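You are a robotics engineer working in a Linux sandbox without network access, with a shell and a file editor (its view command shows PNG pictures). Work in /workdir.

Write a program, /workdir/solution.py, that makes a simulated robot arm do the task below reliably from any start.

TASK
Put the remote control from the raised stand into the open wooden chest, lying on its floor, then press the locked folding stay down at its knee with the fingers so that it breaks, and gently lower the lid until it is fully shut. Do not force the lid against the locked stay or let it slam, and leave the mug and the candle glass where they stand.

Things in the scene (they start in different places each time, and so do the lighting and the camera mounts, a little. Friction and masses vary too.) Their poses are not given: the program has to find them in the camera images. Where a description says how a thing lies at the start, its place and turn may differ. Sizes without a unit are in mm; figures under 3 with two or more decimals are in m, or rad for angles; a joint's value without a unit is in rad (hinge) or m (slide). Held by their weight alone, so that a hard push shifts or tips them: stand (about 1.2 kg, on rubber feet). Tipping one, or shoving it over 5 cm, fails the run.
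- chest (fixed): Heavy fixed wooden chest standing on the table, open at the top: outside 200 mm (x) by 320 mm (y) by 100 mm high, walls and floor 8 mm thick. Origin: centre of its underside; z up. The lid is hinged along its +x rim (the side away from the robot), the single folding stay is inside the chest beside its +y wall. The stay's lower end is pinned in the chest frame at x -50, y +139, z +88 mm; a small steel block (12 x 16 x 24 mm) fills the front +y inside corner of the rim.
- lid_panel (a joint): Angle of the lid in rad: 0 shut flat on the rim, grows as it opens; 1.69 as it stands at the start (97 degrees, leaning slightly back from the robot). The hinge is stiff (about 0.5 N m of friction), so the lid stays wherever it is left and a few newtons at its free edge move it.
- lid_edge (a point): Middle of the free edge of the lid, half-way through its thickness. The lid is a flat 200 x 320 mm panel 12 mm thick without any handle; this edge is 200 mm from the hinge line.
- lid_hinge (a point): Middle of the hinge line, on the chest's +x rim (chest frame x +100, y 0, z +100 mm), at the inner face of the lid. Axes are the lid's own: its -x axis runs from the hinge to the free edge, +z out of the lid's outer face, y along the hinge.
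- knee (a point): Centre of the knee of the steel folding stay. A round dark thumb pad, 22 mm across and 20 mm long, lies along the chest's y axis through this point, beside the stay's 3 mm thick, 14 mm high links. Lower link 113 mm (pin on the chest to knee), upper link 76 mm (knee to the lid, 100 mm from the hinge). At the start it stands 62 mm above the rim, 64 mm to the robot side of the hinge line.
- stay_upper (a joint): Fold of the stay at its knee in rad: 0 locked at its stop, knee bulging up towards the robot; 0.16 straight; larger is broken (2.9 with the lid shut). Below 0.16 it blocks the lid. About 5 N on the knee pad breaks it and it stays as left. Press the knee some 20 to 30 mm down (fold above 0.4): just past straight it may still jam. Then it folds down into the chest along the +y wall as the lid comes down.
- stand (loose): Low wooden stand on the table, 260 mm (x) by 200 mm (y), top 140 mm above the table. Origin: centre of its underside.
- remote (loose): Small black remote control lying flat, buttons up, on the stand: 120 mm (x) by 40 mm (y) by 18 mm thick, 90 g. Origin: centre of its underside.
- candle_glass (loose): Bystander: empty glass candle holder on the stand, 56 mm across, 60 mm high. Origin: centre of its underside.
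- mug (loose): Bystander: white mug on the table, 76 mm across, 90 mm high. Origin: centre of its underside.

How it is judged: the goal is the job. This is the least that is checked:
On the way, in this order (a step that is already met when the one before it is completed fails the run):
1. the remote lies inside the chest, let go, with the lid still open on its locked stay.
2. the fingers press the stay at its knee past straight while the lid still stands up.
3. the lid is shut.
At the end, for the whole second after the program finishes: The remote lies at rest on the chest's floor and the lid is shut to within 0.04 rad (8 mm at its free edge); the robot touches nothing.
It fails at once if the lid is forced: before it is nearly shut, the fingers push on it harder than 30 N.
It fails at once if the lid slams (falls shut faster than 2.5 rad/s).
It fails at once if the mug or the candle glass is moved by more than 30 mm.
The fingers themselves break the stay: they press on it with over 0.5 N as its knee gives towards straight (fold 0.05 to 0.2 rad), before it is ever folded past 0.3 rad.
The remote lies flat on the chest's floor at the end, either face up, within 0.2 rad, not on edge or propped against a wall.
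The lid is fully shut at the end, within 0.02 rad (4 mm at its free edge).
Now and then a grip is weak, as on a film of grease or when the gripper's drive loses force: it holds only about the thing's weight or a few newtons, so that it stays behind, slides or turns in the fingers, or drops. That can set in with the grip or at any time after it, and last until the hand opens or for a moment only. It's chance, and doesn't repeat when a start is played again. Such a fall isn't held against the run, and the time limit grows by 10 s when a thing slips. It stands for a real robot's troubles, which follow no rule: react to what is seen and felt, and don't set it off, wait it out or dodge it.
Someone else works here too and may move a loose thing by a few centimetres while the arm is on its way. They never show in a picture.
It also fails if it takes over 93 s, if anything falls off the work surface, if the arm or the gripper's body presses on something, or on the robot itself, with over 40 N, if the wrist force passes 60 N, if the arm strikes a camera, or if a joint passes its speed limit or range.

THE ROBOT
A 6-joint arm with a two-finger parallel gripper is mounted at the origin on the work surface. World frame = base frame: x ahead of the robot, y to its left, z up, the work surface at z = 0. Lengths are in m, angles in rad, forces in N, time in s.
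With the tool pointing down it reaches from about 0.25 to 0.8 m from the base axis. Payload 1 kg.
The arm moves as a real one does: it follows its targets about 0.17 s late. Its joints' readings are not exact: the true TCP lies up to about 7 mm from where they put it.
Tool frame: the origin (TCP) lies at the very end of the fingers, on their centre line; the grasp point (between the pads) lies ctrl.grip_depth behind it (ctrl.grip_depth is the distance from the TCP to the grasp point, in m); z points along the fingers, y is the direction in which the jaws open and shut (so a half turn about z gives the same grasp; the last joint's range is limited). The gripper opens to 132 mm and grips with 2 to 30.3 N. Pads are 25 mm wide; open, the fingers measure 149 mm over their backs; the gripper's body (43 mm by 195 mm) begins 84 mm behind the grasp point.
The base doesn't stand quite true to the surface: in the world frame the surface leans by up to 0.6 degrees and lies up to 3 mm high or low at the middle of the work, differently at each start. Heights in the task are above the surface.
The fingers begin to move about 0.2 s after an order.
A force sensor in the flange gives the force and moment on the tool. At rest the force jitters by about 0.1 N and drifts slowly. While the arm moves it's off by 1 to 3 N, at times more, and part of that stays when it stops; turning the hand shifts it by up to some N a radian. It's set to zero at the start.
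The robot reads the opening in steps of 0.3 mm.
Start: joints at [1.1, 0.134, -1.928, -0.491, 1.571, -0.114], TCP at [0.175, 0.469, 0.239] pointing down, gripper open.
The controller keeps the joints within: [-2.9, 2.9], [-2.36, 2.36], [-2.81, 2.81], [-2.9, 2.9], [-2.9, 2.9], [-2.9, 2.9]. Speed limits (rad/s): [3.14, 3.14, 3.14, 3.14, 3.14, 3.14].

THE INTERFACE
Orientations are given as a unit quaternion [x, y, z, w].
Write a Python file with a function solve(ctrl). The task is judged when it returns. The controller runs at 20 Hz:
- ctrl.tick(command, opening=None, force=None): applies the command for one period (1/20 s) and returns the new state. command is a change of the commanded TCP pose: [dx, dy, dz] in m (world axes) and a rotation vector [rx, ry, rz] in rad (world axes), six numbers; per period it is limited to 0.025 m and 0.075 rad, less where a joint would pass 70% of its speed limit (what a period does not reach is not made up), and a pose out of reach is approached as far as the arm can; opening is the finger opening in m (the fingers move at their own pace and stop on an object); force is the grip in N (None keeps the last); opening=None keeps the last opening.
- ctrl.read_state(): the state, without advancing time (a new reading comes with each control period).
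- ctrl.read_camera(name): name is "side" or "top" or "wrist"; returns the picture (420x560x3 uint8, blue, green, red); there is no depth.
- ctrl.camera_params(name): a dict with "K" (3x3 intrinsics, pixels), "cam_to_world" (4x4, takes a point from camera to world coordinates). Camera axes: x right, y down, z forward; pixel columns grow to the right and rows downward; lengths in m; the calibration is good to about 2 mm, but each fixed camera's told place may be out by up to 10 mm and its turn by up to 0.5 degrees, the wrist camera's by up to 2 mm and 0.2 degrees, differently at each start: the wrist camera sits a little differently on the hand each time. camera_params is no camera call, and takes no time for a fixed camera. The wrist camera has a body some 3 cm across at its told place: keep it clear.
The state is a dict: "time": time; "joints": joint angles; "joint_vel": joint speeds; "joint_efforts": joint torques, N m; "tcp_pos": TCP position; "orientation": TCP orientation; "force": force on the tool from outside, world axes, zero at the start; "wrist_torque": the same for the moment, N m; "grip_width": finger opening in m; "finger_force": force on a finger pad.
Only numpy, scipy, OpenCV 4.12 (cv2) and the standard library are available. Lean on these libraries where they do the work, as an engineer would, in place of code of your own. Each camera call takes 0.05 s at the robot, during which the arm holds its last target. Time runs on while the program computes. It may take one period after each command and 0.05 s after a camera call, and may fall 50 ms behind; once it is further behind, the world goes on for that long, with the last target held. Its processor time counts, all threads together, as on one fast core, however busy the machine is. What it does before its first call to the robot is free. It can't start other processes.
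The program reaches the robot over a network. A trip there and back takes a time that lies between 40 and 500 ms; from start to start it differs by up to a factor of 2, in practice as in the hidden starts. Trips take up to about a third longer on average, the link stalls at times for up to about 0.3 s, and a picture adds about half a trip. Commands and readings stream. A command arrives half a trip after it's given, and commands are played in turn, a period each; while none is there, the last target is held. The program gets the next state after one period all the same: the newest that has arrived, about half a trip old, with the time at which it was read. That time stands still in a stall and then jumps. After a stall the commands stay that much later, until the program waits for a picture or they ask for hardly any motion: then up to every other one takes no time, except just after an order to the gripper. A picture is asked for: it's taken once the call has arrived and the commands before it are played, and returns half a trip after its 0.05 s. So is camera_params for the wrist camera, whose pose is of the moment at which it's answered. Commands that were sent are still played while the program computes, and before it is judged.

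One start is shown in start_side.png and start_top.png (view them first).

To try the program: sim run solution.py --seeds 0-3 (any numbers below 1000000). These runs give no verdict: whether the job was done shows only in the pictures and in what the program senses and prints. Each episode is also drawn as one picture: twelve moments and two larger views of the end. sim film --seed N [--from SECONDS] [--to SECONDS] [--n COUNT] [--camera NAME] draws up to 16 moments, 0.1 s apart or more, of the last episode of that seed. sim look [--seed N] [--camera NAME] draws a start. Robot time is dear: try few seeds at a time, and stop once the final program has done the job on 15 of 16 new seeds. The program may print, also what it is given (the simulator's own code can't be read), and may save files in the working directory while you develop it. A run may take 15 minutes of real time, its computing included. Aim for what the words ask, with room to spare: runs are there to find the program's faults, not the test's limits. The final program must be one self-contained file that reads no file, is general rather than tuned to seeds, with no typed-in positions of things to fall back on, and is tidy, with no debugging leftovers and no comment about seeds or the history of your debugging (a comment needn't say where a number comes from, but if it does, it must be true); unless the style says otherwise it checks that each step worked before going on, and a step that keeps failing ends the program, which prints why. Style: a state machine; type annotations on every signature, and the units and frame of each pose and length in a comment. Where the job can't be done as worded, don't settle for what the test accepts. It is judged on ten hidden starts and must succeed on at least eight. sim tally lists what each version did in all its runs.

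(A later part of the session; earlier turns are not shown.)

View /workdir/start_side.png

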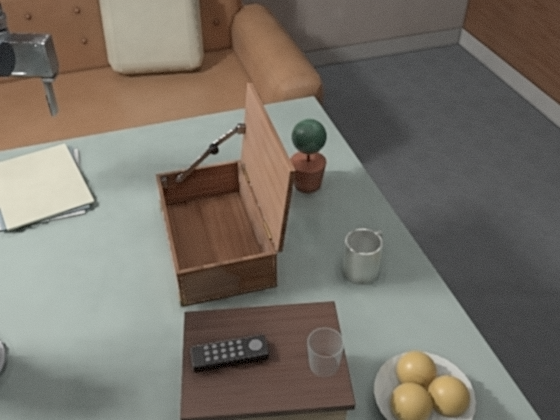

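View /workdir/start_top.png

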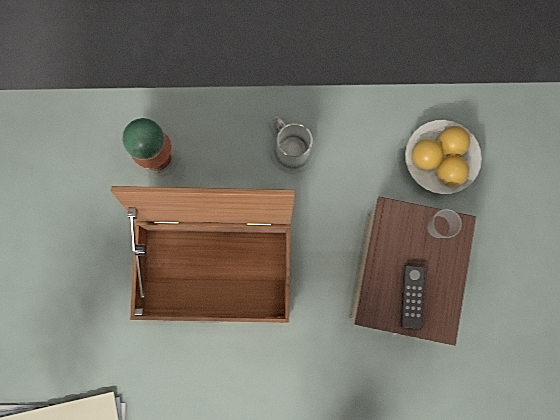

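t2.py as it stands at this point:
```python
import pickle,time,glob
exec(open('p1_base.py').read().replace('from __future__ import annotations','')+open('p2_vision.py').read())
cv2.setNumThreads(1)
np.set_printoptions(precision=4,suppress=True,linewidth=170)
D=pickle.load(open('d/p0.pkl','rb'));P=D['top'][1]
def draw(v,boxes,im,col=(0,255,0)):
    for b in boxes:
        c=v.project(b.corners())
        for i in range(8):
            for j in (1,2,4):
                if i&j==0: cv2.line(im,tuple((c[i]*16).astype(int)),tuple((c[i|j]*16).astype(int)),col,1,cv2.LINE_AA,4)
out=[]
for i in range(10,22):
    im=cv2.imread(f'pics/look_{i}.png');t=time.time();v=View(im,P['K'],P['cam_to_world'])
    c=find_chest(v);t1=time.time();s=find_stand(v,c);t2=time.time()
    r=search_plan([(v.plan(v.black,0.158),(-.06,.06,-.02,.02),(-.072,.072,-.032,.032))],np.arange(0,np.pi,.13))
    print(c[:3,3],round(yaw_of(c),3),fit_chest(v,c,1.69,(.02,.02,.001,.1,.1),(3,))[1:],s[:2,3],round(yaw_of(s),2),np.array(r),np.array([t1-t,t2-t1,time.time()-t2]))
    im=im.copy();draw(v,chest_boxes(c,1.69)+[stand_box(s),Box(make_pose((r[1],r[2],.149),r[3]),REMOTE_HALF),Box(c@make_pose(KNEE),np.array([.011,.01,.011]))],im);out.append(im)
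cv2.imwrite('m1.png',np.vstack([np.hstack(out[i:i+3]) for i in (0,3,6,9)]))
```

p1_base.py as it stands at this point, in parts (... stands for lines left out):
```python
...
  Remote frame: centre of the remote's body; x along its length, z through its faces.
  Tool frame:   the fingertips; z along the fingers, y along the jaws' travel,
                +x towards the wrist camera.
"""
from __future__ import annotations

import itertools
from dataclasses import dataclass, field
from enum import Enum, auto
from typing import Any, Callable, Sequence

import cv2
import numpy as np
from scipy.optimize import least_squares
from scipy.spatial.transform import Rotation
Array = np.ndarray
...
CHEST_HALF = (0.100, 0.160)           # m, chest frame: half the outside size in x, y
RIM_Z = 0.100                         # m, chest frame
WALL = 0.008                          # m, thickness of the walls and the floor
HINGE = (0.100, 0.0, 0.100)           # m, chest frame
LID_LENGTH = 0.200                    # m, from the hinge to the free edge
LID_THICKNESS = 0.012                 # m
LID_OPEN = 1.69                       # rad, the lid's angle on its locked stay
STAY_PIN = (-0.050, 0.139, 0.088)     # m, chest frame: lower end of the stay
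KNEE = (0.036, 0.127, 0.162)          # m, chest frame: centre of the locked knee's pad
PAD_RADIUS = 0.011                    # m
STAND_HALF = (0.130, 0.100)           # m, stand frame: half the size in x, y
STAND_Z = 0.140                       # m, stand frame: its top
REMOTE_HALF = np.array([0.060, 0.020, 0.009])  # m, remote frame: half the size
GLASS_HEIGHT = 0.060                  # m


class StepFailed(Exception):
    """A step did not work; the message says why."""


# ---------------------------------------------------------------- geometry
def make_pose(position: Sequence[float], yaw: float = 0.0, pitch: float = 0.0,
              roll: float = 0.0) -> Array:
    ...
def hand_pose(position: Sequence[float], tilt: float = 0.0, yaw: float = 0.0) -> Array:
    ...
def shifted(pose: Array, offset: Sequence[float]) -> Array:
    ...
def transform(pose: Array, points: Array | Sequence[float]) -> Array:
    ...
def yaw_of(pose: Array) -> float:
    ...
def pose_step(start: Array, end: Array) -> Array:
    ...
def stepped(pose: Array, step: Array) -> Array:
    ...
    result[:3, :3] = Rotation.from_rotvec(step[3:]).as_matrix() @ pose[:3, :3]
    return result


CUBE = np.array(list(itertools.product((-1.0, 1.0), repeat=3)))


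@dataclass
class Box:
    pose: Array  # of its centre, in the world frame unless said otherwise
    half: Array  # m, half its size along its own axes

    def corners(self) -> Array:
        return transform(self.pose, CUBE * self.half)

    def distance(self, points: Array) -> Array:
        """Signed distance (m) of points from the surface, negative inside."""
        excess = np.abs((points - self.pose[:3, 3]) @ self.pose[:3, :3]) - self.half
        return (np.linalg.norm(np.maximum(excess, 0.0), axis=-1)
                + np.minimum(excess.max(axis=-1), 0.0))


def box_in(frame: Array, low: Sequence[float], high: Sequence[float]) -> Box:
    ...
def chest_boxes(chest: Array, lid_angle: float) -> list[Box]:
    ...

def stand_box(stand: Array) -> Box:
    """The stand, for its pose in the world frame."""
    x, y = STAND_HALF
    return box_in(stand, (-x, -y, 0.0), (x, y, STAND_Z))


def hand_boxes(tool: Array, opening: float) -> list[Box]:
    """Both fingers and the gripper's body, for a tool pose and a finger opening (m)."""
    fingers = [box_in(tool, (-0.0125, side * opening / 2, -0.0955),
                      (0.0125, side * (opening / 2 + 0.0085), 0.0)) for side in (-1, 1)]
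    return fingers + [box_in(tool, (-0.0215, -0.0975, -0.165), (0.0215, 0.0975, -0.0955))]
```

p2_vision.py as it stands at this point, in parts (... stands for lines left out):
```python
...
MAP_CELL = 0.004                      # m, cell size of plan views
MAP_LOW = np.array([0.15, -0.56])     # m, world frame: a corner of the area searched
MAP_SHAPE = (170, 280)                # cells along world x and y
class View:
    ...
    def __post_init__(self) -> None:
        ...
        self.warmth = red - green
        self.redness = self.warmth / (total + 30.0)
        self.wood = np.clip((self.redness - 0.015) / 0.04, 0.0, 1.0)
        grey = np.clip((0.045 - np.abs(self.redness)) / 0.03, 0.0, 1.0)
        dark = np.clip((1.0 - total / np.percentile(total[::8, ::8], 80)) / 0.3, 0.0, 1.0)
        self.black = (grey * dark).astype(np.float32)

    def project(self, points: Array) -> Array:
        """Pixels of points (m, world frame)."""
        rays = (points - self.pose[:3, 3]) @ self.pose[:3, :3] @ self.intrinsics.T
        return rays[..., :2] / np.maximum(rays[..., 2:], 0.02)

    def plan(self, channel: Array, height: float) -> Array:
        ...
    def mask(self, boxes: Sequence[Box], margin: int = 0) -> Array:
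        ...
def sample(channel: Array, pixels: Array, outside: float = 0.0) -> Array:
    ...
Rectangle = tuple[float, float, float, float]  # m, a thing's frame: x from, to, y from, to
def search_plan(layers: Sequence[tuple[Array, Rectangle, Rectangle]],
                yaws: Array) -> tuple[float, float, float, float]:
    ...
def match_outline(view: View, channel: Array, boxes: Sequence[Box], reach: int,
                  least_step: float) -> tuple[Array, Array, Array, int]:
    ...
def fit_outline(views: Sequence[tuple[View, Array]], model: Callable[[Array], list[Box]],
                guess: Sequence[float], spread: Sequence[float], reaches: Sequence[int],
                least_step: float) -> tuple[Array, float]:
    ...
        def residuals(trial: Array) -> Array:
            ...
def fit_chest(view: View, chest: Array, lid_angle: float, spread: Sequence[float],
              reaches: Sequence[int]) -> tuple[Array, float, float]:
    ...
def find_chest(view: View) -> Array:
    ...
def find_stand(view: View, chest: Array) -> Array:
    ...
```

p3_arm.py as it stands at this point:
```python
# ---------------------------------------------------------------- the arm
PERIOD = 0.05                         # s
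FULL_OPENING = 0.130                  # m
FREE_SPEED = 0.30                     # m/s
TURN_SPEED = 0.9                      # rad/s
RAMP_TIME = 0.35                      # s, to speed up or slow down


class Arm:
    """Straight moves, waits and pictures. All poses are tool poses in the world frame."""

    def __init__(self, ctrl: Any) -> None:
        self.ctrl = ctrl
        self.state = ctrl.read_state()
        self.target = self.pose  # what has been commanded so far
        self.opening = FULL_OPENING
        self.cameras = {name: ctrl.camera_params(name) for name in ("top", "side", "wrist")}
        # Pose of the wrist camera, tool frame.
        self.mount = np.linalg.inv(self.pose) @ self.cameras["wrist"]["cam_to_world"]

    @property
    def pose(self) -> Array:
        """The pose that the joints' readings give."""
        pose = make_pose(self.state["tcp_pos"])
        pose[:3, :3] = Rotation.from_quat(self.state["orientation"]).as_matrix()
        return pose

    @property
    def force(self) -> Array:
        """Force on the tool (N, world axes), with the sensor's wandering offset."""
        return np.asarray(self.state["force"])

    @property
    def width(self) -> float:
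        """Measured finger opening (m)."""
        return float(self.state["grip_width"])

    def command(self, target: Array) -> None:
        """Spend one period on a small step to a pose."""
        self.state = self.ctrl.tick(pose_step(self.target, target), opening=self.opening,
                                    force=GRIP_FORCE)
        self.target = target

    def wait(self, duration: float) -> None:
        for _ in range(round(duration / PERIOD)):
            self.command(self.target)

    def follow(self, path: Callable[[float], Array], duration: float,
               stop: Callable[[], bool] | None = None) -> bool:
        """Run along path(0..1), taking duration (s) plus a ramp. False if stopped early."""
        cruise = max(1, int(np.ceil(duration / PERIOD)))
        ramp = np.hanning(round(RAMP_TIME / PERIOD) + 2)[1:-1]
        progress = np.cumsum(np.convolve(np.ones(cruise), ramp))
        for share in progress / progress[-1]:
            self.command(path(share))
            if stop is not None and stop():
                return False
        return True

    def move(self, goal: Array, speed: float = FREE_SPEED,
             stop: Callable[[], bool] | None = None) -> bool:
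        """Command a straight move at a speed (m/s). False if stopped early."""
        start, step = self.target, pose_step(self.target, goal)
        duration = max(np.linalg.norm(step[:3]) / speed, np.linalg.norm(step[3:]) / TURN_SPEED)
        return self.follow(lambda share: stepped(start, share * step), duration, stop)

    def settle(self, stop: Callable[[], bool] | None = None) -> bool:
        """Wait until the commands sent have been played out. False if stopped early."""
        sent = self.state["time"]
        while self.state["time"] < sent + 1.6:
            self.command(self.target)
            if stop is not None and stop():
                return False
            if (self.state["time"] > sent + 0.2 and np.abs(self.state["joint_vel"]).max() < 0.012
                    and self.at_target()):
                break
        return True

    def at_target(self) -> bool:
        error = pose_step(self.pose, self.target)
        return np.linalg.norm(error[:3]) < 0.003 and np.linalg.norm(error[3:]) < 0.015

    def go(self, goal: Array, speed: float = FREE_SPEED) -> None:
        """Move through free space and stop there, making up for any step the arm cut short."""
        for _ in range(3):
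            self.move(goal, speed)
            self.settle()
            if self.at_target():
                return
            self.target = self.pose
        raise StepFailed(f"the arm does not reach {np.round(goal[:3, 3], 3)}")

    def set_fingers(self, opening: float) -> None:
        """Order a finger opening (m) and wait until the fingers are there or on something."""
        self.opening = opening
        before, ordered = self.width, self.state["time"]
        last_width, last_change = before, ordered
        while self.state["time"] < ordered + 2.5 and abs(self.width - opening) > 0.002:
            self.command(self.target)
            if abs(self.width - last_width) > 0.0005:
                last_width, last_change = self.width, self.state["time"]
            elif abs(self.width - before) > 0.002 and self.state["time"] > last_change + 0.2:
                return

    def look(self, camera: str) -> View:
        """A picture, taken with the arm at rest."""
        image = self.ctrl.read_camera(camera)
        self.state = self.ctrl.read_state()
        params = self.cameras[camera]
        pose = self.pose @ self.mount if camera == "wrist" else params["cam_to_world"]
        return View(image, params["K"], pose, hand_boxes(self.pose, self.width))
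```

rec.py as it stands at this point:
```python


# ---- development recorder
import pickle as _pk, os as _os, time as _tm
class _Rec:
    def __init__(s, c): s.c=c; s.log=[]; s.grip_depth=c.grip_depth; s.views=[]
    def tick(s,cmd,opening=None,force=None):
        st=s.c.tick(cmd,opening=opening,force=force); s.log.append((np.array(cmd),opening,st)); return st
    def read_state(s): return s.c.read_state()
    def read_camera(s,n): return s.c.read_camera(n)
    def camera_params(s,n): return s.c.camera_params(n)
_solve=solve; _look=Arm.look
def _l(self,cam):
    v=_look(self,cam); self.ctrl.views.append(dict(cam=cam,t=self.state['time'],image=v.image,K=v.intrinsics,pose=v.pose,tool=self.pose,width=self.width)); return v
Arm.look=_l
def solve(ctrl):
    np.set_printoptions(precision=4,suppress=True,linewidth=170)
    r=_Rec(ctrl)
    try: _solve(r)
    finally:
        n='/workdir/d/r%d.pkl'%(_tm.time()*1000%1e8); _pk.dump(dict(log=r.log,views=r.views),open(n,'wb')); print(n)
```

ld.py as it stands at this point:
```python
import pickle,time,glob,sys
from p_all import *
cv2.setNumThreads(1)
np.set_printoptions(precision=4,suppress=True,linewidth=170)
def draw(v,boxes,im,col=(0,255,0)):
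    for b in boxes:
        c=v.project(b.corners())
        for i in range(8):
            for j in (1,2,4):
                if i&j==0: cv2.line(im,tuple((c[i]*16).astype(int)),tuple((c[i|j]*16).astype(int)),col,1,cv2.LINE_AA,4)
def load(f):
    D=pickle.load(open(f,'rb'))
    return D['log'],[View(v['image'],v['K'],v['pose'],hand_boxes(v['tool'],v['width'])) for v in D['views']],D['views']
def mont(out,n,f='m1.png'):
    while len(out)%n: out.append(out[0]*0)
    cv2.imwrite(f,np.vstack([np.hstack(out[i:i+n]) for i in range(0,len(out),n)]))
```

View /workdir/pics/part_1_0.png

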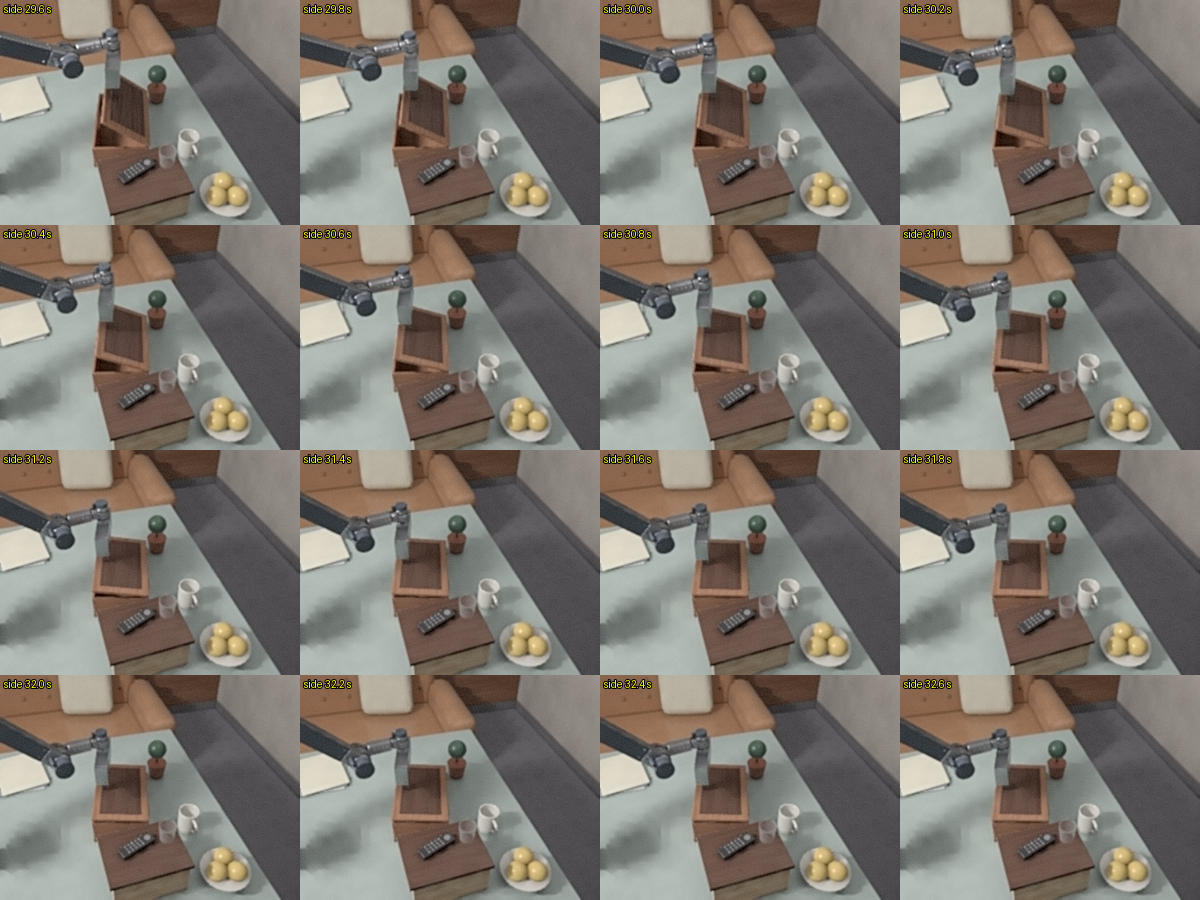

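```bash
cd /workdir; cat > t4.py <<'E'
from ld import *
ims=[]
for f in ('d/r16257306.pkl','d/r16258762.pkl'):
    log,V,M=load(f); ims+=[V[3].image,V[5].image]
ims+=[cv2.imread(f'pics/look_{i}.png') for i in (12,19)]
out=[]
for im in ims:
    v=View(im,None,None)
    f=cv2.GaussianBlur(im.astype(np.float32),(0,0),0.8);t=f.sum(2)
    out+=[cv2.applyColorMap(np.clip((v.redness+0.05)/0.1*255,0,255).astype(np.uint8),cv2.COLORMAP_JET),cv2.applyColorMap(np.clip(t/np.percentile(t,90)*200,0,255).astype(np.uint8),cv2.COLORMAP_JET)]
mont(out,4)
E
python3 t4.py
```

View /workdir/m1.png

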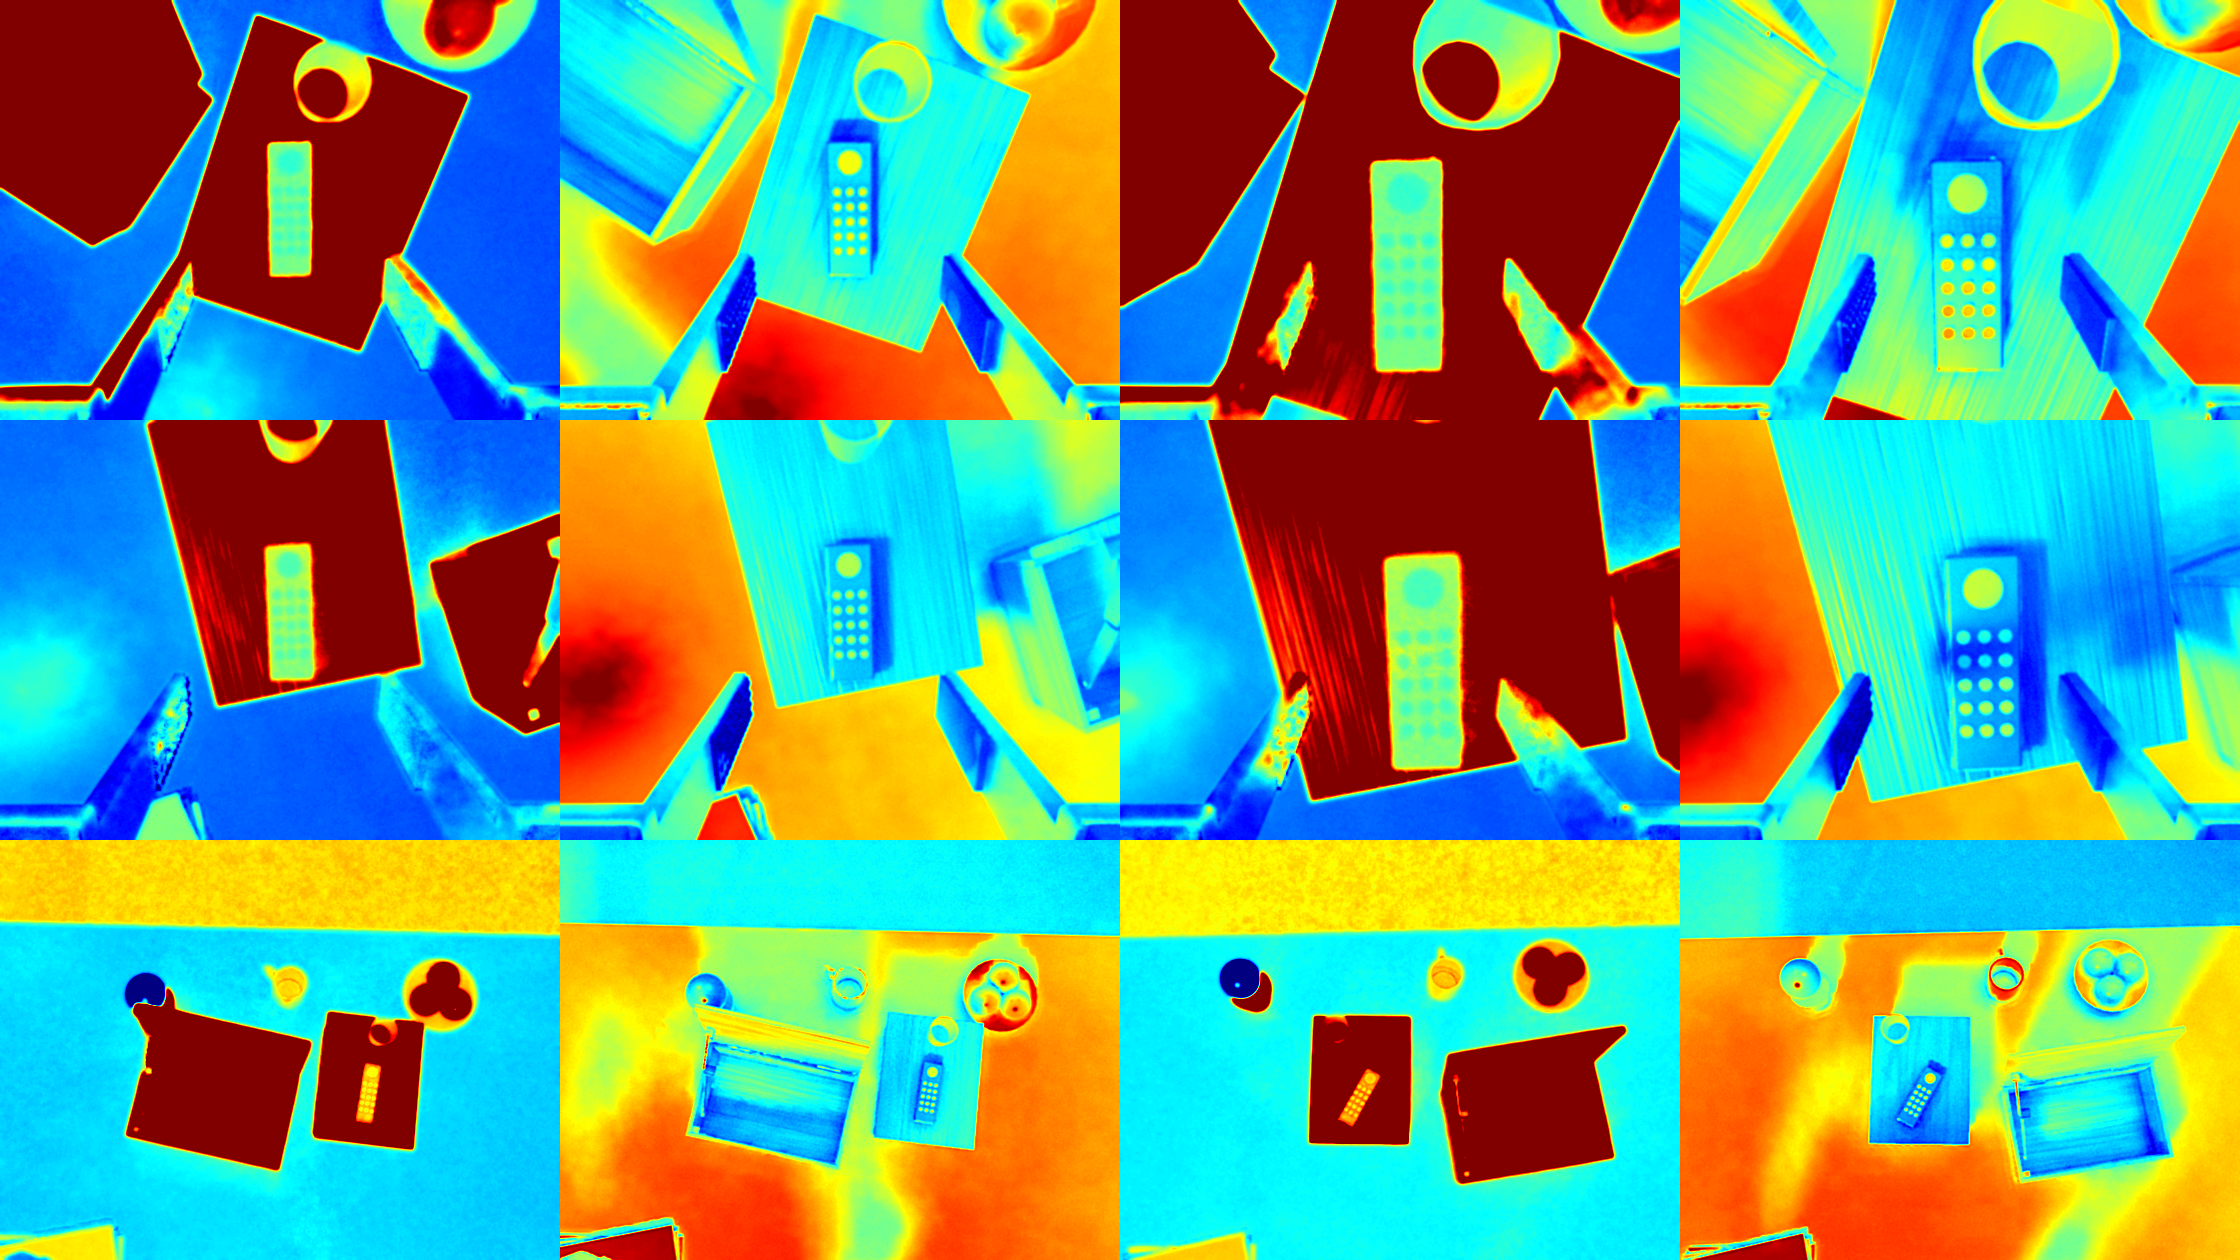

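```bash
cd /workdir; python3 - <<'E'
s=open('p1_base.py').read()
s=s.replace("KNEE = (0.036, 0.127, 0.162) ","KNEE = (0.036, 0.133, 0.162) ")
s=s.replace("GLASS_HEIGHT = 0.060                  # m\n","")
s=s.replace("STAY_PIN = (-0.050, 0.139, 0.088)     # m, chest frame: lower end of the stay\n","STAY_PIN = (-0.050, 0.139, 0.088)     # m, chest frame: lower end of the stay\nSTAY_LENGTH = 0.189                   # m, both links\nSTAY_SLOPE = 0.64                     # rad, rise of the locked stay towards the lid\n")
s=s.replace('''def hand_boxes(''','''def obstacles(chest: Array, stand: Array) -> list[Box]:
    """The open chest's walls, lid and stay, and the stand; poses in the world frame."""
    x, y = CHEST_HALF
    walls = [box_in(chest, (side * x, -y, 0.0), (side * (x - WALL), y, RIM_Z)) for side in (-1, 1)]
    walls += [box_in(chest, (-x, side * y, 0.0), (x, side * (y - WALL), RIM_Z)) for side in (-1, 1)]
    stay = box_in(chest @ make_pose(STAY_PIN, pitch=-STAY_SLOPE),
                  (0.0, -0.016, -0.008), (STAY_LENGTH, 0.005, 0.019))
    return [*walls, stay, chest_boxes(chest, LID_OPEN)[1], stand_box(stand)]


def is_over(frame: Array, half: Sequence[float], point: Array) -> bool:
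    """Whether a point (m, world frame) is within half sizes (m) of a frame's x and y."""
    return bool(np.all(np.abs(transform(np.linalg.inv(frame), point)[:2]) < half))


def hand_boxes(''')
s=s.replace('''    def distance(self''','''    def points(self) -> Array:
        """Points (m) spread through the box, at most 2 cm apart."""
        axes = [np.linspace(-half, half, int(half / 0.01) + 2) for half in self.half]
        return transform(self.pose, np.stack(np.meshgrid(*axes), axis=-1).reshape(-1, 3))

    def distance(self''')
open('p1_base.py','w').write(s)

s=open('p2_vision.py').read()
a=s.index("@dataclass\nclass View"); b=s.index("    def project")
s=s[:a]+'''def ramp(values: Array, zero_at: float, one_at: float) -> Array:
    return np.clip((values - zero_at) / (one_at - zero_at), 0.0, 1.0).astype(np.float32)


class View:
    """A picture, where it was taken from, and the colour channels that tell things apart."""

    def __init__(self, image: Array, intrinsics: Array, pose: Array, occluders: list[Box],
                 table_redness: float | None) -> None:
        self.image = image
        self.intrinsics = intrinsics  # 3x3, pixels
        self.pose = pose              # of the camera, world frame
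        self.occluders = occluders    # the parts of the hand
        blue, green, red = cv2.split(cv2.GaussianBlur(image.astype(np.float32), (0, 0), 0.8))
        brightness = blue + green + red
        self.warmth = red - green
        redness = self.warmth / (brightness + 30.0)
        # The greenish table is the reference for the camera's white balance.
        if table_redness is None:
            table_redness = float(np.percentile(redness[::4, ::4], 15))
        self.table_redness = table_redness
        redness -= table_redness
        brightness /= np.percentile(brightness[::4, ::4], 90)
        self.wood = ramp(redness, 0.050, 0.085)
        not_table = np.maximum(ramp(redness, 0.012, 0.026), ramp(brightness, 0.35, 0.2))
        self.grey = cv2.morphologyEx((1 - self.wood) * not_table, cv2.MORPH_OPEN, np.ones((5, 5)))
        self.dark_grey = self.grey * ramp(brightness, 1.3, 0.6)

'''+s[b:]
s+='''def spot_remote(view: View, height: float, allowed: Array) -> tuple[float, Array]:
    """Score and pose (world frame) of the best remote lying on a level (m, world frame).

    Only pixels where allowed is 1 may belong to it.
    """
    x, y, z = REMOTE_HALF
    channel = view.dark_grey * allowed * (1 - view.mask(view.occluders, 6))
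    score, *place, yaw = search_plan(
        [(view.plan(channel, height + 1.5 * z), (-x, x, -y, y),
          (-x - 0.014, x + 0.014, -y - 0.014, y + 0.014))], np.arange(-10, 10) * np.pi / 20)
    return score, make_pose((*place, height + z), yaw)


def fit_remote(views: Sequence[View], guess: Array, spread: Sequence[float],
               reaches: Sequence[int]) -> tuple[Array, float]:
    """Refined pose (world frame) of the remote and the share of its outline that fits.

    The spread is that of a shift (m) along, and a turn (rad) about, the remote's own axes.
    """
    def model(p: Array) -> list[Box]:
        # The last parameter (m) takes up the swelling or shrinking of a blurred outline.
        return [Box(guess @ make_pose(p[:3], p[5], p[4], p[3]), REMOTE_HALF + p[6])]

    fit, support = fit_outline([(view, view.grey) for view in views], model, np.zeros(7),
                               (*spread, 0.0004), reaches, 0.25)
    return model(fit)[0].pose, support


def fit_fallen_remote(views: Sequence[View], flat: Array) -> tuple[Array, float]:
    """Like fit_remote from a guess that lies flat, but it may also be on edge or leaning."""
    best = fit_remote(views, flat, (0.01, 0.01, 0.001, 0.005, 0.005, 0.1), (14, 6, 3))
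    if best[1] > 0.9:
        return best
    length, width, thickness = REMOTE_HALF
    leans = [(0.0, np.pi / 2), *itertools.product((-0.6, 0.0, 0.6), (-0.7, 0.0, 0.7))]
    eye = views[-1].pose[:3, 3]
    for pitch, roll in leans:
        rise = length * abs(np.sin(pitch)) + (width - thickness) * abs(np.sin(roll))
        sight = eye - flat[:3, 3]
        guess = make_pose(flat[:3, 3] + sight * rise / sight[2], yaw_of(flat), pitch, roll)
        pose, support = fit_remote(views, guess, (0.01, 0.006, 0.006, 0.15, 0.15, 0.1), (16, 7, 3))
        if support > best[1] + 0.05:
            best = pose, support
    return best


'''
open('p2_vision.py','w').write(s)

s=open('p3_arm.py').read()
s=s.replace('''        return View(image, params["K"], pose, hand_boxes(self.pose, self.width))
''','''        view = View(image, params["K"], pose, hand_boxes(self.pose, self.width),
                    self.table_redness.get(camera))
        self.table_redness[camera] = view.table_redness
        return view
''').replace('''("top", "side", "wrist")}
''','''("top", "wrist")}
        self.table_redness: dict[str, float] = {}  # as in each camera's first picture
''').replace("FREE_SPEED = 0.30 ","GRIP_FORCE = 22.0                     # N\nFREE_SPEED = 0.30 ")
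s=s.replace("ramp = np.hanning","window = np.hanning").replace("np.ones(cruise), ramp","np.ones(cruise), window")
s=s.replace('''    def set_fingers''','''    def force_guard(self, limit: float) -> Callable[[], bool]:
        """A test for whether the force has changed by more than a limit (N) from now."""
        before = self.force
        return lambda: bool(np.linalg.norm(self.force - before) > limit)

    def give_way(self) -> None:
        """After a contact, take back the commands that the arm has not yet followed."""
        self.move(shifted(self.pose, (0.0, 0.0, 0.002)))
        self.settle()

    def touch_down(self, depth: float, force: float) -> bool:
        """Creep down from rest by at most a depth (m) until a force (N) is felt.

        The command never leads the arm by more than TOUCH_LEAD, which bounds the force
        however late the readings come.
        """
        resting_force = self.force[2]
        sag = self.pose[2, 3] - self.target[2, 3]
        lowest = self.target[2, 3] - depth
        deadline = self.state["time"] + 2.0 + depth / 0.001
        while self.state["time"] < deadline and self.pose[2, 3] - sag > lowest + 0.0005:
            if self.force[2] - resting_force > force:
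                return True
            height = max(self.target[2, 3] - 0.0003, self.pose[2, 3] - sag - TOUCH_LEAD, lowest)
            self.command(shifted(self.target, (0.0, 0.0, min(0.0, height - self.target[2, 3]))))
        return False

    def set_fingers''').replace("RAMP_TIME = 0.35 ","TOUCH_LEAD = 0.0013                   # m; the arm yields about 1 mm to 12 N\nRAMP_TIME = 0.35 ",1)
open('p3_arm.py','w').write(s)
E
cat > p4_job.py <<'E'
# ---------------------------------------------------------------- the job
CHEST_VIEW = hand_pose((-0.04, 0.0, 0.35), 0.55)  # tool pose, chest frame: shows all the chest
HIGH_Z = 0.34                         # m, world frame: fingertips pass over the open lid
CARRY_Z = 0.225                       # m, world frame: fingertips pass over the candle glass
HAND_TILT = 0.15                      # rad, leans the wrist camera away from the lid
GRIP_HEIGHT = 0.0055                  # m, fingertips above the remote's lower side
APPROACH = 0.035                      # m, height above a grasp for the last look
PRESS_TILT = 0.6                      # rad, the fingers point across the stay
PRESS_DEPTH = 0.032                   # m, how far the knee is pushed
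PUSH_RADIUS = 0.170                   # m, from the hinge to where the fingers push the lid
MAX_FAILURES = 4                      # of one step


class State(Enum):
    SURVEY = auto()
    MEASURE_CHEST = auto()
    FIND_REMOTE = auto()
    GRASP = auto()
    LIFT = auto()
    CARRY = auto()
    SET_DOWN = auto()
    BREAK_STAY = auto()
    LOWER_LID = auto()
    SEAT_LID = auto()
    CHECK_LID = auto()
    DONE = auto()


@dataclass
class Grasp:
    pose: Array     # of the tool, world frame
    width: float    # m, of the remote between the pads
    opening: float  # m, of the fingers on the way in


class Job:
    """The state machine: one method for each state, which returns the next state."""

    def __init__(self, ctrl: Any) -> None:
        self.arm = Arm(ctrl)
        self.chest = np.eye(4)      # pose, world frame
        self.stand = np.eye(4)      # pose, world frame
        self.remote = np.eye(4)     # pose as last known, world frame
        self.held = np.eye(4)       # pose of the remote, tool frame
        self.grasp = Grasp(np.eye(4), 0.0, 0.0)
        self.locked_angle = LID_OPEN  # rad, the lid's angle as seen on its locked stay
        self.lid_angle = LID_OPEN     # rad, as last seen
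        self.failures = dict.fromkeys(State, 0)
        # The camera and the wrist, as points (m) in the tool frame.
        self.hand_extras = np.vstack([
            Box(self.arm.mount, np.full(3, 0.018)).points(),
            box_in(np.eye(4), (-0.16, -0.035, -0.25), (0.035, 0.035, -0.18)).points()])

    def run(self) -> None:
        steps = {  # state: (its method, the state to go on from if it fails)
            State.SURVEY: (self.survey, State.SURVEY),
            State.MEASURE_CHEST: (self.measure_chest, State.MEASURE_CHEST),
            State.FIND_REMOTE: (self.find_remote, State.FIND_REMOTE),
            State.GRASP: (self.grasp_remote, State.FIND_REMOTE),
            State.LIFT: (self.lift_remote, State.FIND_REMOTE),
            State.CARRY: (self.carry_remote, State.FIND_REMOTE),
            State.SET_DOWN: (self.set_remote_down, State.FIND_REMOTE),
            State.BREAK_STAY: (self.break_stay, State.BREAK_STAY),
            State.LOWER_LID: (self.lower_lid, State.CHECK_LID),
            State.SEAT_LID: (self.seat_lid, State.CHECK_LID),
            State.CHECK_LID: (self.check_lid, State.CHECK_LID),
        }
        state = State.SURVEY
        while state is not State.DONE:
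            step, fallback = steps[state]
            self.report(state.name)
            try:
                state = step()
            except StepFailed as failure:
                self.report(f"{state.name} failed: {failure}")
                self.failures[state] += 1
                if self.failures[state] >= MAX_FAILURES:
                    self.report(f"giving up, as {state.name} keeps failing")
                    return
                state = fallback
        self.report("done: the remote is in the chest and the lid is shut")

    def report(self, message: str) -> None:
        print(f"{self.arm.state['time']:5.1f} s  {message}")

    # ------------------------------------------------------------ planning
    def hand_points(self, opening: float) -> Array:
        """Points (m, tool frame) all over the hand, at a finger opening (m)."""
        return np.vstack([self.hand_extras,
                          *(box.points() for box in hand_boxes(np.eye(4), opening))])

    def clearance(self, points: Array, poses: Sequence[Array]) -> float:
        """Least distance (m) to the chest and stand of tool-frame points at tool poses."""
        world = np.vstack([transform(pose, points) for pose in poses])
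        return min(float(box.distance(world).min()) for box in obstacles(self.chest, self.stand))

    def route(self, goal: Array, points: Array, lowest: float) -> list[Array]:
        """Tool poses that lead up, across and down to a goal pose (world frame).

        The way across is as low as tool-frame points (m) allow, but not below lowest (m).
        """
        start = self.arm.target
        room = min(0.02, self.clearance(points, [start, goal]) - 0.002)
        for height in (lowest, (lowest + HIGH_Z) / 2, HIGH_Z):
            up, over = (shifted(pose, (0.0, 0.0, max(0.0, height - pose[2, 3])))
                        for pose in (start, goal))
            step = pose_step(up, over)
            way = [stepped(up, share * step) for share in np.linspace(0.0, 1.0, 16)]
            if self.clearance(points, way) > room:
                break
        poses = [start, up, over, goal]
        return [b for a, b in zip(poses, poses[1:]) if not np.allclose(a, b)] or [goal]

    def travel(self, goal: Array) -> None:
        """Take the empty hand to a tool pose (world frame), around the things."""
        points = self.hand_points(max(self.arm.width, self.arm.opening))
        for pose in self.route(goal, points, CARRY_Z)[:-1]:
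            self.arm.move(pose)
        self.arm.go(goal)

    def plan_grasp(self) -> Grasp:
        """The plainest grasp on the remote that leaves the hand room on its way down."""
        centre, axes = self.remote[:3, 3], self.remote[:3, :3]
        across = 1 if abs(axes[2, 1]) < 0.75 else 2
        radial = np.arctan2(centre[1], centre[0])
        # Half the remote's extent (m) straight up through its centre.
        half_height = np.min(REMOTE_HALF / np.maximum(np.abs(axes[2]), 1e-6))
        sink = min(half_height - GRIP_HEIGHT, 0.008)
        options = []
        for (axis, slack, along, cost), tilt, flip in itertools.product(
                ((across, 0.044, 0.0, 0.0), (across, 0.018, 0.0, 1.0),
                 (across, 0.018, 0.03, 2.0), (across, 0.018, -0.03, 2.0), (0, 0.012, 0.0, 4.0)),
                (HAND_TILT, 0.0, 0.4, -0.2), (0.0, np.pi)):
            yaw = np.arctan2(axes[1, axis], axes[0, axis]) - np.pi / 2 + flip
            turn = abs((yaw - radial + np.pi) % (2 * np.pi) - np.pi)
            if turn < 2.2 and abs(axes[2, axis]) < 0.75:
                place = centre + along * axes[:, 0] - (0.0, 0.0, sink - 0.008 * abs(tilt - HAND_TILT))
                width = 2 * REMOTE_HALF[axis]
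                options.append((cost + 2 * abs(tilt - HAND_TILT) + turn / 2,
                                Grasp(hand_pose(place, tilt, yaw), width, width + slack)))
        best_room, best = -np.inf, options[0][1]
        for _, grasp in sorted(options, key=lambda option: option[0]):
            way = [shifted(grasp.pose, (0.0, 0.0, z)) for z in (0.0, 0.03, 0.07, 0.12, 0.18)]
            room = self.clearance(self.hand_points(grasp.opening), way)
            if room > 0.010:
                return grasp
            if room > best_room + 0.001:
                best_room, best = room, grasp
        if best_room < 0.001:
            raise StepFailed("the remote lies where the hand has no room")
        return best

    def plan_set_down(self) -> Array:
        """Tool pose (world frame) at which the held remote touches the chest's floor."""
        remote = Box(self.held, REMOTE_HALF)
        points = np.vstack([self.hand_points(self.grasp.width + 0.01), remote.points()])
        # A remote held by its faces is leant over, so that it falls flat when let go.
        roll = -0.55 if abs(self.held[1, 2]) > 0.7 else 0.0
        level = np.arctan2(self.held[2, 0], self.held[0, 0])  # tilt that levels the remote
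        level = (level + np.pi / 2) % np.pi - np.pi / 2 if abs(self.held[1, 0]) < 0.7 else HAND_TILT
        options = []
        for tilt, x in itertools.product((np.clip(level, 0.0, 0.4), 0.25), (0.0, -0.012, 0.012)):
            tool = make_pose((0.0, 0.0, 0.0), roll=-roll) @ hand_pose((0.0, 0.0, 0.0), tilt)
            corners = transform(tool, remote.corners())
            middle = corners.mean(axis=0)
            bottom = min(corners[:, 2].min(), -0.003)
            y = 0.03 if roll else -0.015
            tool = self.chest @ shifted(tool, (x - middle[0], y - middle[1], WALL - bottom))
            room = self.clearance(points, [shifted(tool, (0.0, 0.0, z)) for z in (0.0, 0.05, 0.1)])
            options.append((min(room, 0.018), tool))
        return max(options, key=lambda option: option[0])[1]

    def push_pose(self, lid_angle: float, gap: float = 0.0) -> Array:
        """Tool pose (world frame) with the fingertips a gap (m) behind the lid at an angle."""
        touch = transform(make_pose(HINGE, pitch=lid_angle),
                          (-PUSH_RADIUS, 0.0, LID_THICKNESS + gap))
        return self.chest @ hand_pose(touch + (FINGER_HALF_WIDTH, 0.0, 0.0))

    # ------------------------------------------------------------ seeing
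    def support_height(self, point: Array) -> float:
        """Height (m, world frame) of the surface under a point (m, world frame)."""
        if is_over(self.stand, STAND_HALF, point):
            return self.chest[2, 3] + STAND_Z
        return self.chest[2, 3] + (WALL if is_over(self.chest, CHEST_HALF, point) else 0.0)

    def spot_anywhere(self, view: View) -> Array | None:
        """Rough pose (world frame) of the remote on the stand, in the chest or on the table."""
        stand = view.mask([stand_box(self.stand)], 20)
        for height, allowed in ((STAND_Z, stand), (WALL / 2, np.ones_like(stand))):
            score, pose = spot_remote(view, self.chest[2, 3] + height, allowed)
            support = self.support_height(pose[:3, 3])
            if score > 0.3 and abs(support - self.chest[2, 3] - height) < WALL:
                pose[2, 3] = support + REMOTE_HALF[2]
                return pose
        return None

    def look_from_above(self, point: Array, yaw: float, shift: float = 0.0) -> View:
        """A wrist picture of a point (m, world frame), the hand shifted sideways (m) from it."""
        goal = hand_pose((point[0], point[1], max(point[2] + 0.1, 0.16)), HAND_TILT, yaw)
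        goal = goal @ make_pose((-0.02, shift, 0.0))
        points = self.hand_points(self.arm.opening)
        while goal[2, 3] < HIGH_Z and self.clearance(points, [goal]) < 0.025:
            goal = shifted(goal, (0.0, 0.0, 0.02))
        self.travel(goal)
        return self.arm.look("wrist")

    def remote_is_stowed(self) -> bool:
        """Whether the remote lies flat on the chest's floor, clear of the folding stay."""
        remote = Box(np.linalg.inv(self.chest) @ self.remote, REMOTE_HALF)
        corners = remote.corners()
        return bool(is_over(self.chest, CHEST_HALF, self.remote[:3, 3])
                    and abs(remote.pose[2, 2]) > np.cos(0.15) and remote.pose[2, 3] < 0.032
                    and corners[:, 1].max() < KNEE[1] - 0.015)

    def measure_lid(self, guesses: Sequence[float]) -> None:
        """Look at the whole chest and fit the lid's angle, starting from guesses (rad)."""
        self.arm.opening = FULL_OPENING
        self.arm.go(self.chest @ CHEST_VIEW)
        view = self.arm.look("wrist")
        fits = [fit_chest(view, self.chest, guess, (2e-4, 2e-4, 2e-4, 1e-3, 0.2), (20, 8, 3))
                for guess in guesses]
        _, angle, support = max(fits, key=lambda fit: fit[2])
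        if support < 0.5:
            raise StepFailed("the lid cannot be made out")
        self.lid_angle = angle
        self.report(f"the lid stands at {angle:.3f} rad")

    def remote_lost(self) -> bool:
        return self.arm.width < 0.6 * self.grasp.width

    def check_hold(self) -> None:
        """Measure how the remote sits in the fingers; fails if it is gone."""
        view = self.arm.look("wrist")
        if self.remote_lost():
            raise StepFailed("the remote has slipped out of the fingers")
        tool = self.arm.pose
        best = (tool @ self.held, 0.35)
        for pitch in (0.0, -0.5, 0.5):
            guess = tool @ make_pose((0.0, 0.0, 0.0), pitch=pitch) @ self.held
            fit = fit_remote([view], guess, (0.01, 0.002, 0.002, 0.01, 0.1, 0.02), (24, 8, 3))
            best = max(best, fit, key=lambda option: option[1])
            if best[1] > 0.75:
                break
        self.held = np.linalg.inv(tool) @ best[0]

    # ------------------------------------------------------------ the states
    def survey(self) -> State:
        """Find the chest, the stand and the remote roughly, from the camera overhead."""
        view = self.arm.look("top")
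        self.chest = find_chest(view)
        self.stand = find_stand(view, self.chest)
        score, self.remote = spot_remote(view, STAND_Z, view.mask([stand_box(self.stand)]))
        if score < 0.3:
            self.remote = self.stand @ make_pose((0.0, 0.0, STAND_Z))
        return State.MEASURE_CHEST

    def measure_chest(self) -> State:
        """Measure the chest with the wrist camera, which shares the arm's own errors."""
        self.travel(self.chest @ CHEST_VIEW)
        chest, angle, support = fit_chest(self.arm.look("wrist"), self.chest, LID_OPEN,
                                          (0.015, 0.015, 0.006, 0.03, 0.003), (28, 10, 4, 3))
        if support < 0.55:
            self.chest = shifted(self.chest, (chest[:3, 3] - self.chest[:3, 3]) * (0.5, 0.5, 0.0))
            raise StepFailed("the chest's outline does not fit the wrist picture")
        correction = chest @ np.linalg.inv(self.chest)
        self.stand, self.remote = (shifted(pose, chest[:3, 3] - self.chest[:3, 3])
                                   for pose in (self.stand, self.remote))
        self.chest, self.locked_angle = chest, angle
        return State.FIND_REMOTE

    def find_remote(self) -> State:
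        """Look for the remote where it was last, then wherever it may have fallen."""
        self.arm.opening = max(self.arm.width, 0.084)
        between = (self.chest[:3, 3] + self.stand[:3, 3]) / 2
        last = self.remote[:3, 3].copy()
        last[2] = self.support_height(last)
        for point in (last, between + (0.0, 0.0, 0.25), self.chest[:3, 3] + (0.0, 0.0, 0.2),
                      self.stand[:3, 3] + (0.0, 0.0, 0.25), between + (-0.14, 0.0, 0.25)):
            yaw = yaw_of(self.chest if is_over(self.chest, CHEST_HALF, point) else self.stand)
            views = [self.look_from_above(point, yaw)]
            flat = self.spot_anywhere(views[0])
            if flat is None:
                continue
            remote, support = fit_remote(views, flat, (0.01, 0.01, 0.002, 0.005, 0.005, 0.1),
                                         (14, 6, 3))
            if support < 0.8:
                views.append(self.look_from_above(flat[:3, 3], yaw, 0.04))
                remote, support = fit_fallen_remote(views, flat)
            if support > 0.5:
                self.remote = remote
                return State.BREAK_STAY if self.remote_is_stowed() else State.GRASP
        raise StepFailed("the remote is nowhere to be seen")

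    def grasp_remote(self) -> State:
        """Come down on the remote, look once more in case it was moved, and grip it."""
        arm = self.arm
        self.grasp = self.plan_grasp()
        arm.opening = self.grasp.opening
        self.travel(shifted(self.grasp.pose, (0.0, 0.0, APPROACH)))
        remote, support = fit_remote([arm.look("wrist")], self.remote,
                                     (0.005, 0.003, 0.002, 0.005, 0.005, 0.05), (14, 6, 3))
        if support < 0.55:
            raise StepFailed("the remote is no longer where it was seen")
        self.grasp.pose = remote @ np.linalg.inv(self.remote) @ self.grasp.pose
        self.remote = remote
        guard = arm.force_guard(9.0)
        if not (arm.move(shifted(self.grasp.pose, (0.0, 0.0, 0.018)), 0.06, guard)
                and arm.move(self.grasp.pose, 0.025, guard) and arm.settle(guard)):
            arm.give_way()
            raise StepFailed("the fingers met something on the way down")
        arm.set_fingers(0.0)
        if abs(arm.width - self.grasp.width) > 0.006:
            width = arm.width
            arm.set_fingers(self.grasp.opening)
            raise StepFailed(f"the fingers closed to {width * 1000:.0f} mm")
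        self.held = np.linalg.inv(arm.pose) @ self.remote
        return State.LIFT

    def lift_remote(self) -> State:
        """Raise the remote a little; if it has slid or turned, put it back for a new grip."""
        arm = self.arm
        gripped = self.held
        arm.go(shifted(self.grasp.pose, (0.0, 0.0, 0.02)), 0.08)
        self.check_hold()
        slip = pose_step(gripped, self.held)
        if slip[2] > 0.007 or np.linalg.norm(slip[3:]) > 0.3:
            bottom = Box(arm.pose @ self.held, REMOTE_HALF).corners()[:, 2].min()
            gap = bottom - Box(self.remote, REMOTE_HALF).corners()[:, 2].min()
            arm.go(shifted(arm.target, (0.0, 0.0, -np.clip(gap - 0.003, 0.0, 0.02))), 0.05)
            arm.set_fingers(self.grasp.opening)
            raise StepFailed("the remote has slid in the fingers")
        return State.CARRY

    def carry_remote(self) -> State:
        """Bring the remote to just above the chest's rim."""
        arm = self.arm
        points = np.vstack([self.hand_points(arm.width), Box(self.held, REMOTE_HALF).points()])
        goal = shifted(self.plan_set_down(), (0.0, 0.0, RIM_Z + 0.025))
        holding = all(arm.move(pose, stop=self.remote_lost)
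                      for pose in self.route(goal, points, CARRY_Z)) and arm.settle(self.remote_lost)
        self.remote = arm.pose @ self.held
        if not holding:
            raise StepFailed("the remote has slipped out of the fingers")
        arm.go(goal) if not arm.at_target() else None
        self.check_hold()
        return State.SET_DOWN

    def set_remote_down(self) -> State:
        """Lower the remote until the floor is felt and let go; the next state checks it."""
        arm = self.arm
        goal = self.plan_set_down()
        self.remote = goal @ self.held
        arm.move(shifted(goal, (0.0, 0.0, arm.target[2, 3] - goal[2, 3])))
        guard = arm.force_guard(9.0)
        if (arm.move(shifted(goal, (0.0, 0.0, 0.025)), 0.12, guard)
                and arm.move(shifted(goal, (0.0, 0.0, 0.004)), 0.03, guard) and arm.settle(guard)):
            if not self.remote_lost():
                arm.touch_down(0.008, 2.5)
        else:
            arm.give_way()
        arm.set_fingers(min(self.grasp.width + 0.044, FULL_OPENING))
        return State.FIND_REMOTE

    def break_stay(self) -> State:
        """Press the knee pad with the shut fingertips; a folded stay draws the lid forward."""
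        arm = self.arm

        def pressing(depth: float) -> Array:
            """Tool pose (world frame) with the fingertips a depth (m) past the pad's surface."""
            knee = self.chest @ hand_pose(np.subtract(KNEE, (0.0, 0.002, 0.0)), PRESS_TILT)
            return knee @ make_pose((0.0, 0.0, depth - PAD_RADIUS))

        arm.opening = 0.0
        self.travel(pressing(-0.06))
        arm.go(pressing(-0.012), 0.1)
        depth = PRESS_DEPTH + 0.004 * self.failures[State.BREAK_STAY]
        guard = arm.force_guard(18.0)
        if arm.move(pressing(depth), 0.018, guard):
            arm.settle(guard)
        arm.move(pressing(-0.08), 0.15)
        self.measure_lid([self.locked_angle - 0.05])
        if self.lid_angle > self.locked_angle - 0.025:
            raise StepFailed("the stay has not folded")
        return State.LOWER_LID

    def lower_lid(self) -> State:
        """Hook the shut fingers behind the lid and lead it down along its arc."""
        arm = self.arm
        arm.opening = 0.0
        start = self.push_pose(self.lid_angle, 0.016)
        arm.move(shifted(start, (0.0, 0.0, max(HIGH_Z + 0.01 - start[2, 3], 0.0))))
        arm.settle()
        guard = arm.force_guard(14.0)
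        if arm.move(start, 0.12, guard) and arm.settle(guard):
            angles = np.maximum(np.minimum([self.lid_angle + 0.1, self.lid_angle - 0.15, 0.4, 0.0],
                                           self.lid_angle + 0.1), 0.04)
            # Slow at first, in case the stay holds, and slow again towards the rim.
            times = np.concatenate([[0.0], np.cumsum(-np.diff(angles) / (0.15, 0.38, 0.2))])

            def arc(share: float) -> Array:
                return self.push_pose(float(np.interp(share * times[-1], times, angles)))

            if arm.follow(arc, times[-1], guard) and arm.settle(guard):
                return State.SEAT_LID
        self.lid_angle = float(np.arctan2(*(transform(np.linalg.inv(self.chest), arm.pose[:3, 3])
                                            - HINGE)[[2, 0]] * (1, -1)))
        arm.move(shifted(arm.pose, (0.0, 0.0, 0.0)))
        arm.move(shifted(arm.target, (0.0, 0.0, HIGH_Z - arm.target[2, 3])))
        raise StepFailed("the lid resists")

    def seat_lid(self) -> State:
        """Press the lid lightly onto the rim, where it must come to a firm stop."""
        arm = self.arm
        stopped = arm.touch_down(0.015, 6.0)
        gap = arm.pose[2, 3] - self.push_pose(0.0)[2, 3]
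        self.lid_angle = 0.0
        arm.move(shifted(arm.target, (0.0, 0.0, 0.05)))
        if not stopped:
            raise StepFailed("the lid was not felt to meet the rim")
        self.report(f"the lid stops {gap * 1000:+.1f} mm from the rim as it was seen")
        return State.CHECK_LID

    def check_lid(self) -> State:
        """Stand back and see whether the lid is shut."""
        self.measure_lid([self.lid_angle])
        if self.lid_angle < 0.02:
            return State.DONE
        self.failures[State.LOWER_LID] += 1
        return State.LOWER_LID


def solve(ctrl: Any) -> None:
    cv2.setNumThreads(1)
    Job(ctrl).run()
E
python3 - <<'E'
s=open('/workdir/p1_base.py').read()
s=s.replace("(-0.0125, side","(-FINGER_HALF_WIDTH, side").replace("(0.0125, side * (opening / 2 + 0.0085), 0.0)) for side in (-1, 1)]","(FINGER_HALF_WIDTH, side * (opening / 2 + 0.0085), 0.0))\n               for side in (-1, 1)]")
s=s.replace("half the size\n\n\nclass Step","half the size\nFINGER_HALF_WIDTH = 0.0125            # m, tool frame: along x\n\n\nclass Step").replace("import dataclass, field","import dataclass")
open('/workdir/p1_base.py','w').write(s)
s=open('/workdir/rec.py').read()
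s=s.replace("width=self.width))","width=self.width,tint=v.table_redness))")
s=s.replace("def solve(ctrl):","""_fr=fit_remote
def fit_remote(*a):
    r=_fr(*a); print('        fit',r[0][:3,3].round(4),Rotation.from_matrix(r[0][:3,:3]).as_euler('ZYX').round(3),round(r[1],2)); return r
_fc=fit_chest
def fit_chest(*a):
    r=_fc(*a); print('        chest',r[0][:3,3].round(4),round(yaw_of(r[0]),3),round(r[1],3),round(r[2],2)); return r
_sr=spot_remote
def spot_remote(*a):
    r=_sr(*a); print('        spot',round(r[0],2),r[1][:3,3].round(3)); return r
_td=Arm.touch_down
def _t(self,*a):
    z=self.pose[2,3];t=self.state['time']; r=_td(self,*a); print('        touch',r,round(self.pose[2,3]-z,4),round(self.state['time']-t,1)); return r
Arm.touch_down=_t
def solve(ctrl):""")
open('/workdir/rec.py','w').write(s)
s=open('/workdir/ld.py').read()
s=s.replace("hand_boxes(v['tool'],v['width']))","hand_boxes(v['tool'],v['width']),v.get('tint'))")
open('/workdir/ld.py','w').write(s)
E
cat > mk.sh <<'E'
cat p1_base.py p2_vision.py p3_arm.py p4_job.py > solution.py; cp solution.py p_all.py; cat solution.py rec.py > dev.py
E
sh mk.sh; cat > t5.py <<'E'
from ld import *
for f,z in (('d/r16257306.pkl',.0088),('d/r16258762.pkl',.0045)):
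    log,V,M=load(f)
    for i in (3,4,5):
        m=M[i];v=View(m['image'],m['K'],m['pose'],V[i].occluders,V[1].table_redness)
        t=time.time();sc,p=spot_remote(v,z+.14,1);t1=time.time();r,s=fit_remote([v],p,(0.01, 0.01, 0.002, 0.005, 0.005, 0.1),(14,6,3))
        print(round(sc,2),r[:3,3],round(yaw_of(r),3),s,t1-t,time.time()-t1)
P=pickle.load(open('d/p0.pkl','rb'))['top'][1]
for i in range(10,22):
    v=View(cv2.imread(f'pics/look_{i}.png'),P['K'],P['cam_to_world'],[],None);c=find_chest(v);s=find_stand(v,c);sc,p=spot_remote(v,.14,v.mask([stand_box(s)]));print(c[:2,3],s[:2,3],round(sc,2),p[:2,3])
E
python3 t5.py
```

```text
0.73 [ 0.5344 -0.1678  0.1572] 0.394 1.0 0.19820857048034668 0.06912660598754883
0.74 [ 0.5344 -0.1675  0.1566] 0.392 1.0 0.17849469184875488 0.05247807502746582
0.72 [ 0.5348 -0.1669  0.1579] 0.398 1.0 0.15871000289916992 0.08483242988586426
0.7 [0.5168 0.2044 0.1531] -0.098 0.989010989010989 0.1430649757385254 0.05876755714416504
0.7 [0.5166 0.2042 0.1523] -0.098 0.9908256880733946 0.14811205863952637 0.05283856391906738
0.74 [0.5165 0.2043 0.1528] -0.102 0.9743589743589743 0.15472912788391113 0.05423402786254883
[0.557  0.1413] [ 0.558 -0.176] 0.81 [ 0.538 -0.164]
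[ 0.478  -0.1671] [0.57 0.18] 0.83 [0.518 0.192]
[0.5392 0.1755] [ 0.582 -0.136] 0.8 [ 0.554 -0.132]
[ 0.5778 -0.2289] [0.598 0.096] 0.83 [0.546 0.1  ]
[0.555  0.1699] [ 0.542 -0.208] 0.8 [ 0.51  -0.188]
[ 0.5076 -0.2087] [0.526 0.148] 0.84 [0.51  0.156]
[0.5127 0.212 ] [ 0.546 -0.156] 0.82 [ 0.494 -0.18 ]
[ 0.4766 -0.1757] [0.57  0.116] 0.77 [0.534 0.108]
[0.4868 0.2454] [ 0.546 -0.132] 0.76 [ 0.51  -0.148]
[ 0.4997 -0.2158] [0.586 0.116] 0.77 [0.55  0.116]
[0.5489 0.1545] [ 0.526 -0.2  ] 0.72 [ 0.51  -0.188]
[0.5088 0.1403] [ 0.574 -0.184] 0.78 [ 0.542 -0.184]
```

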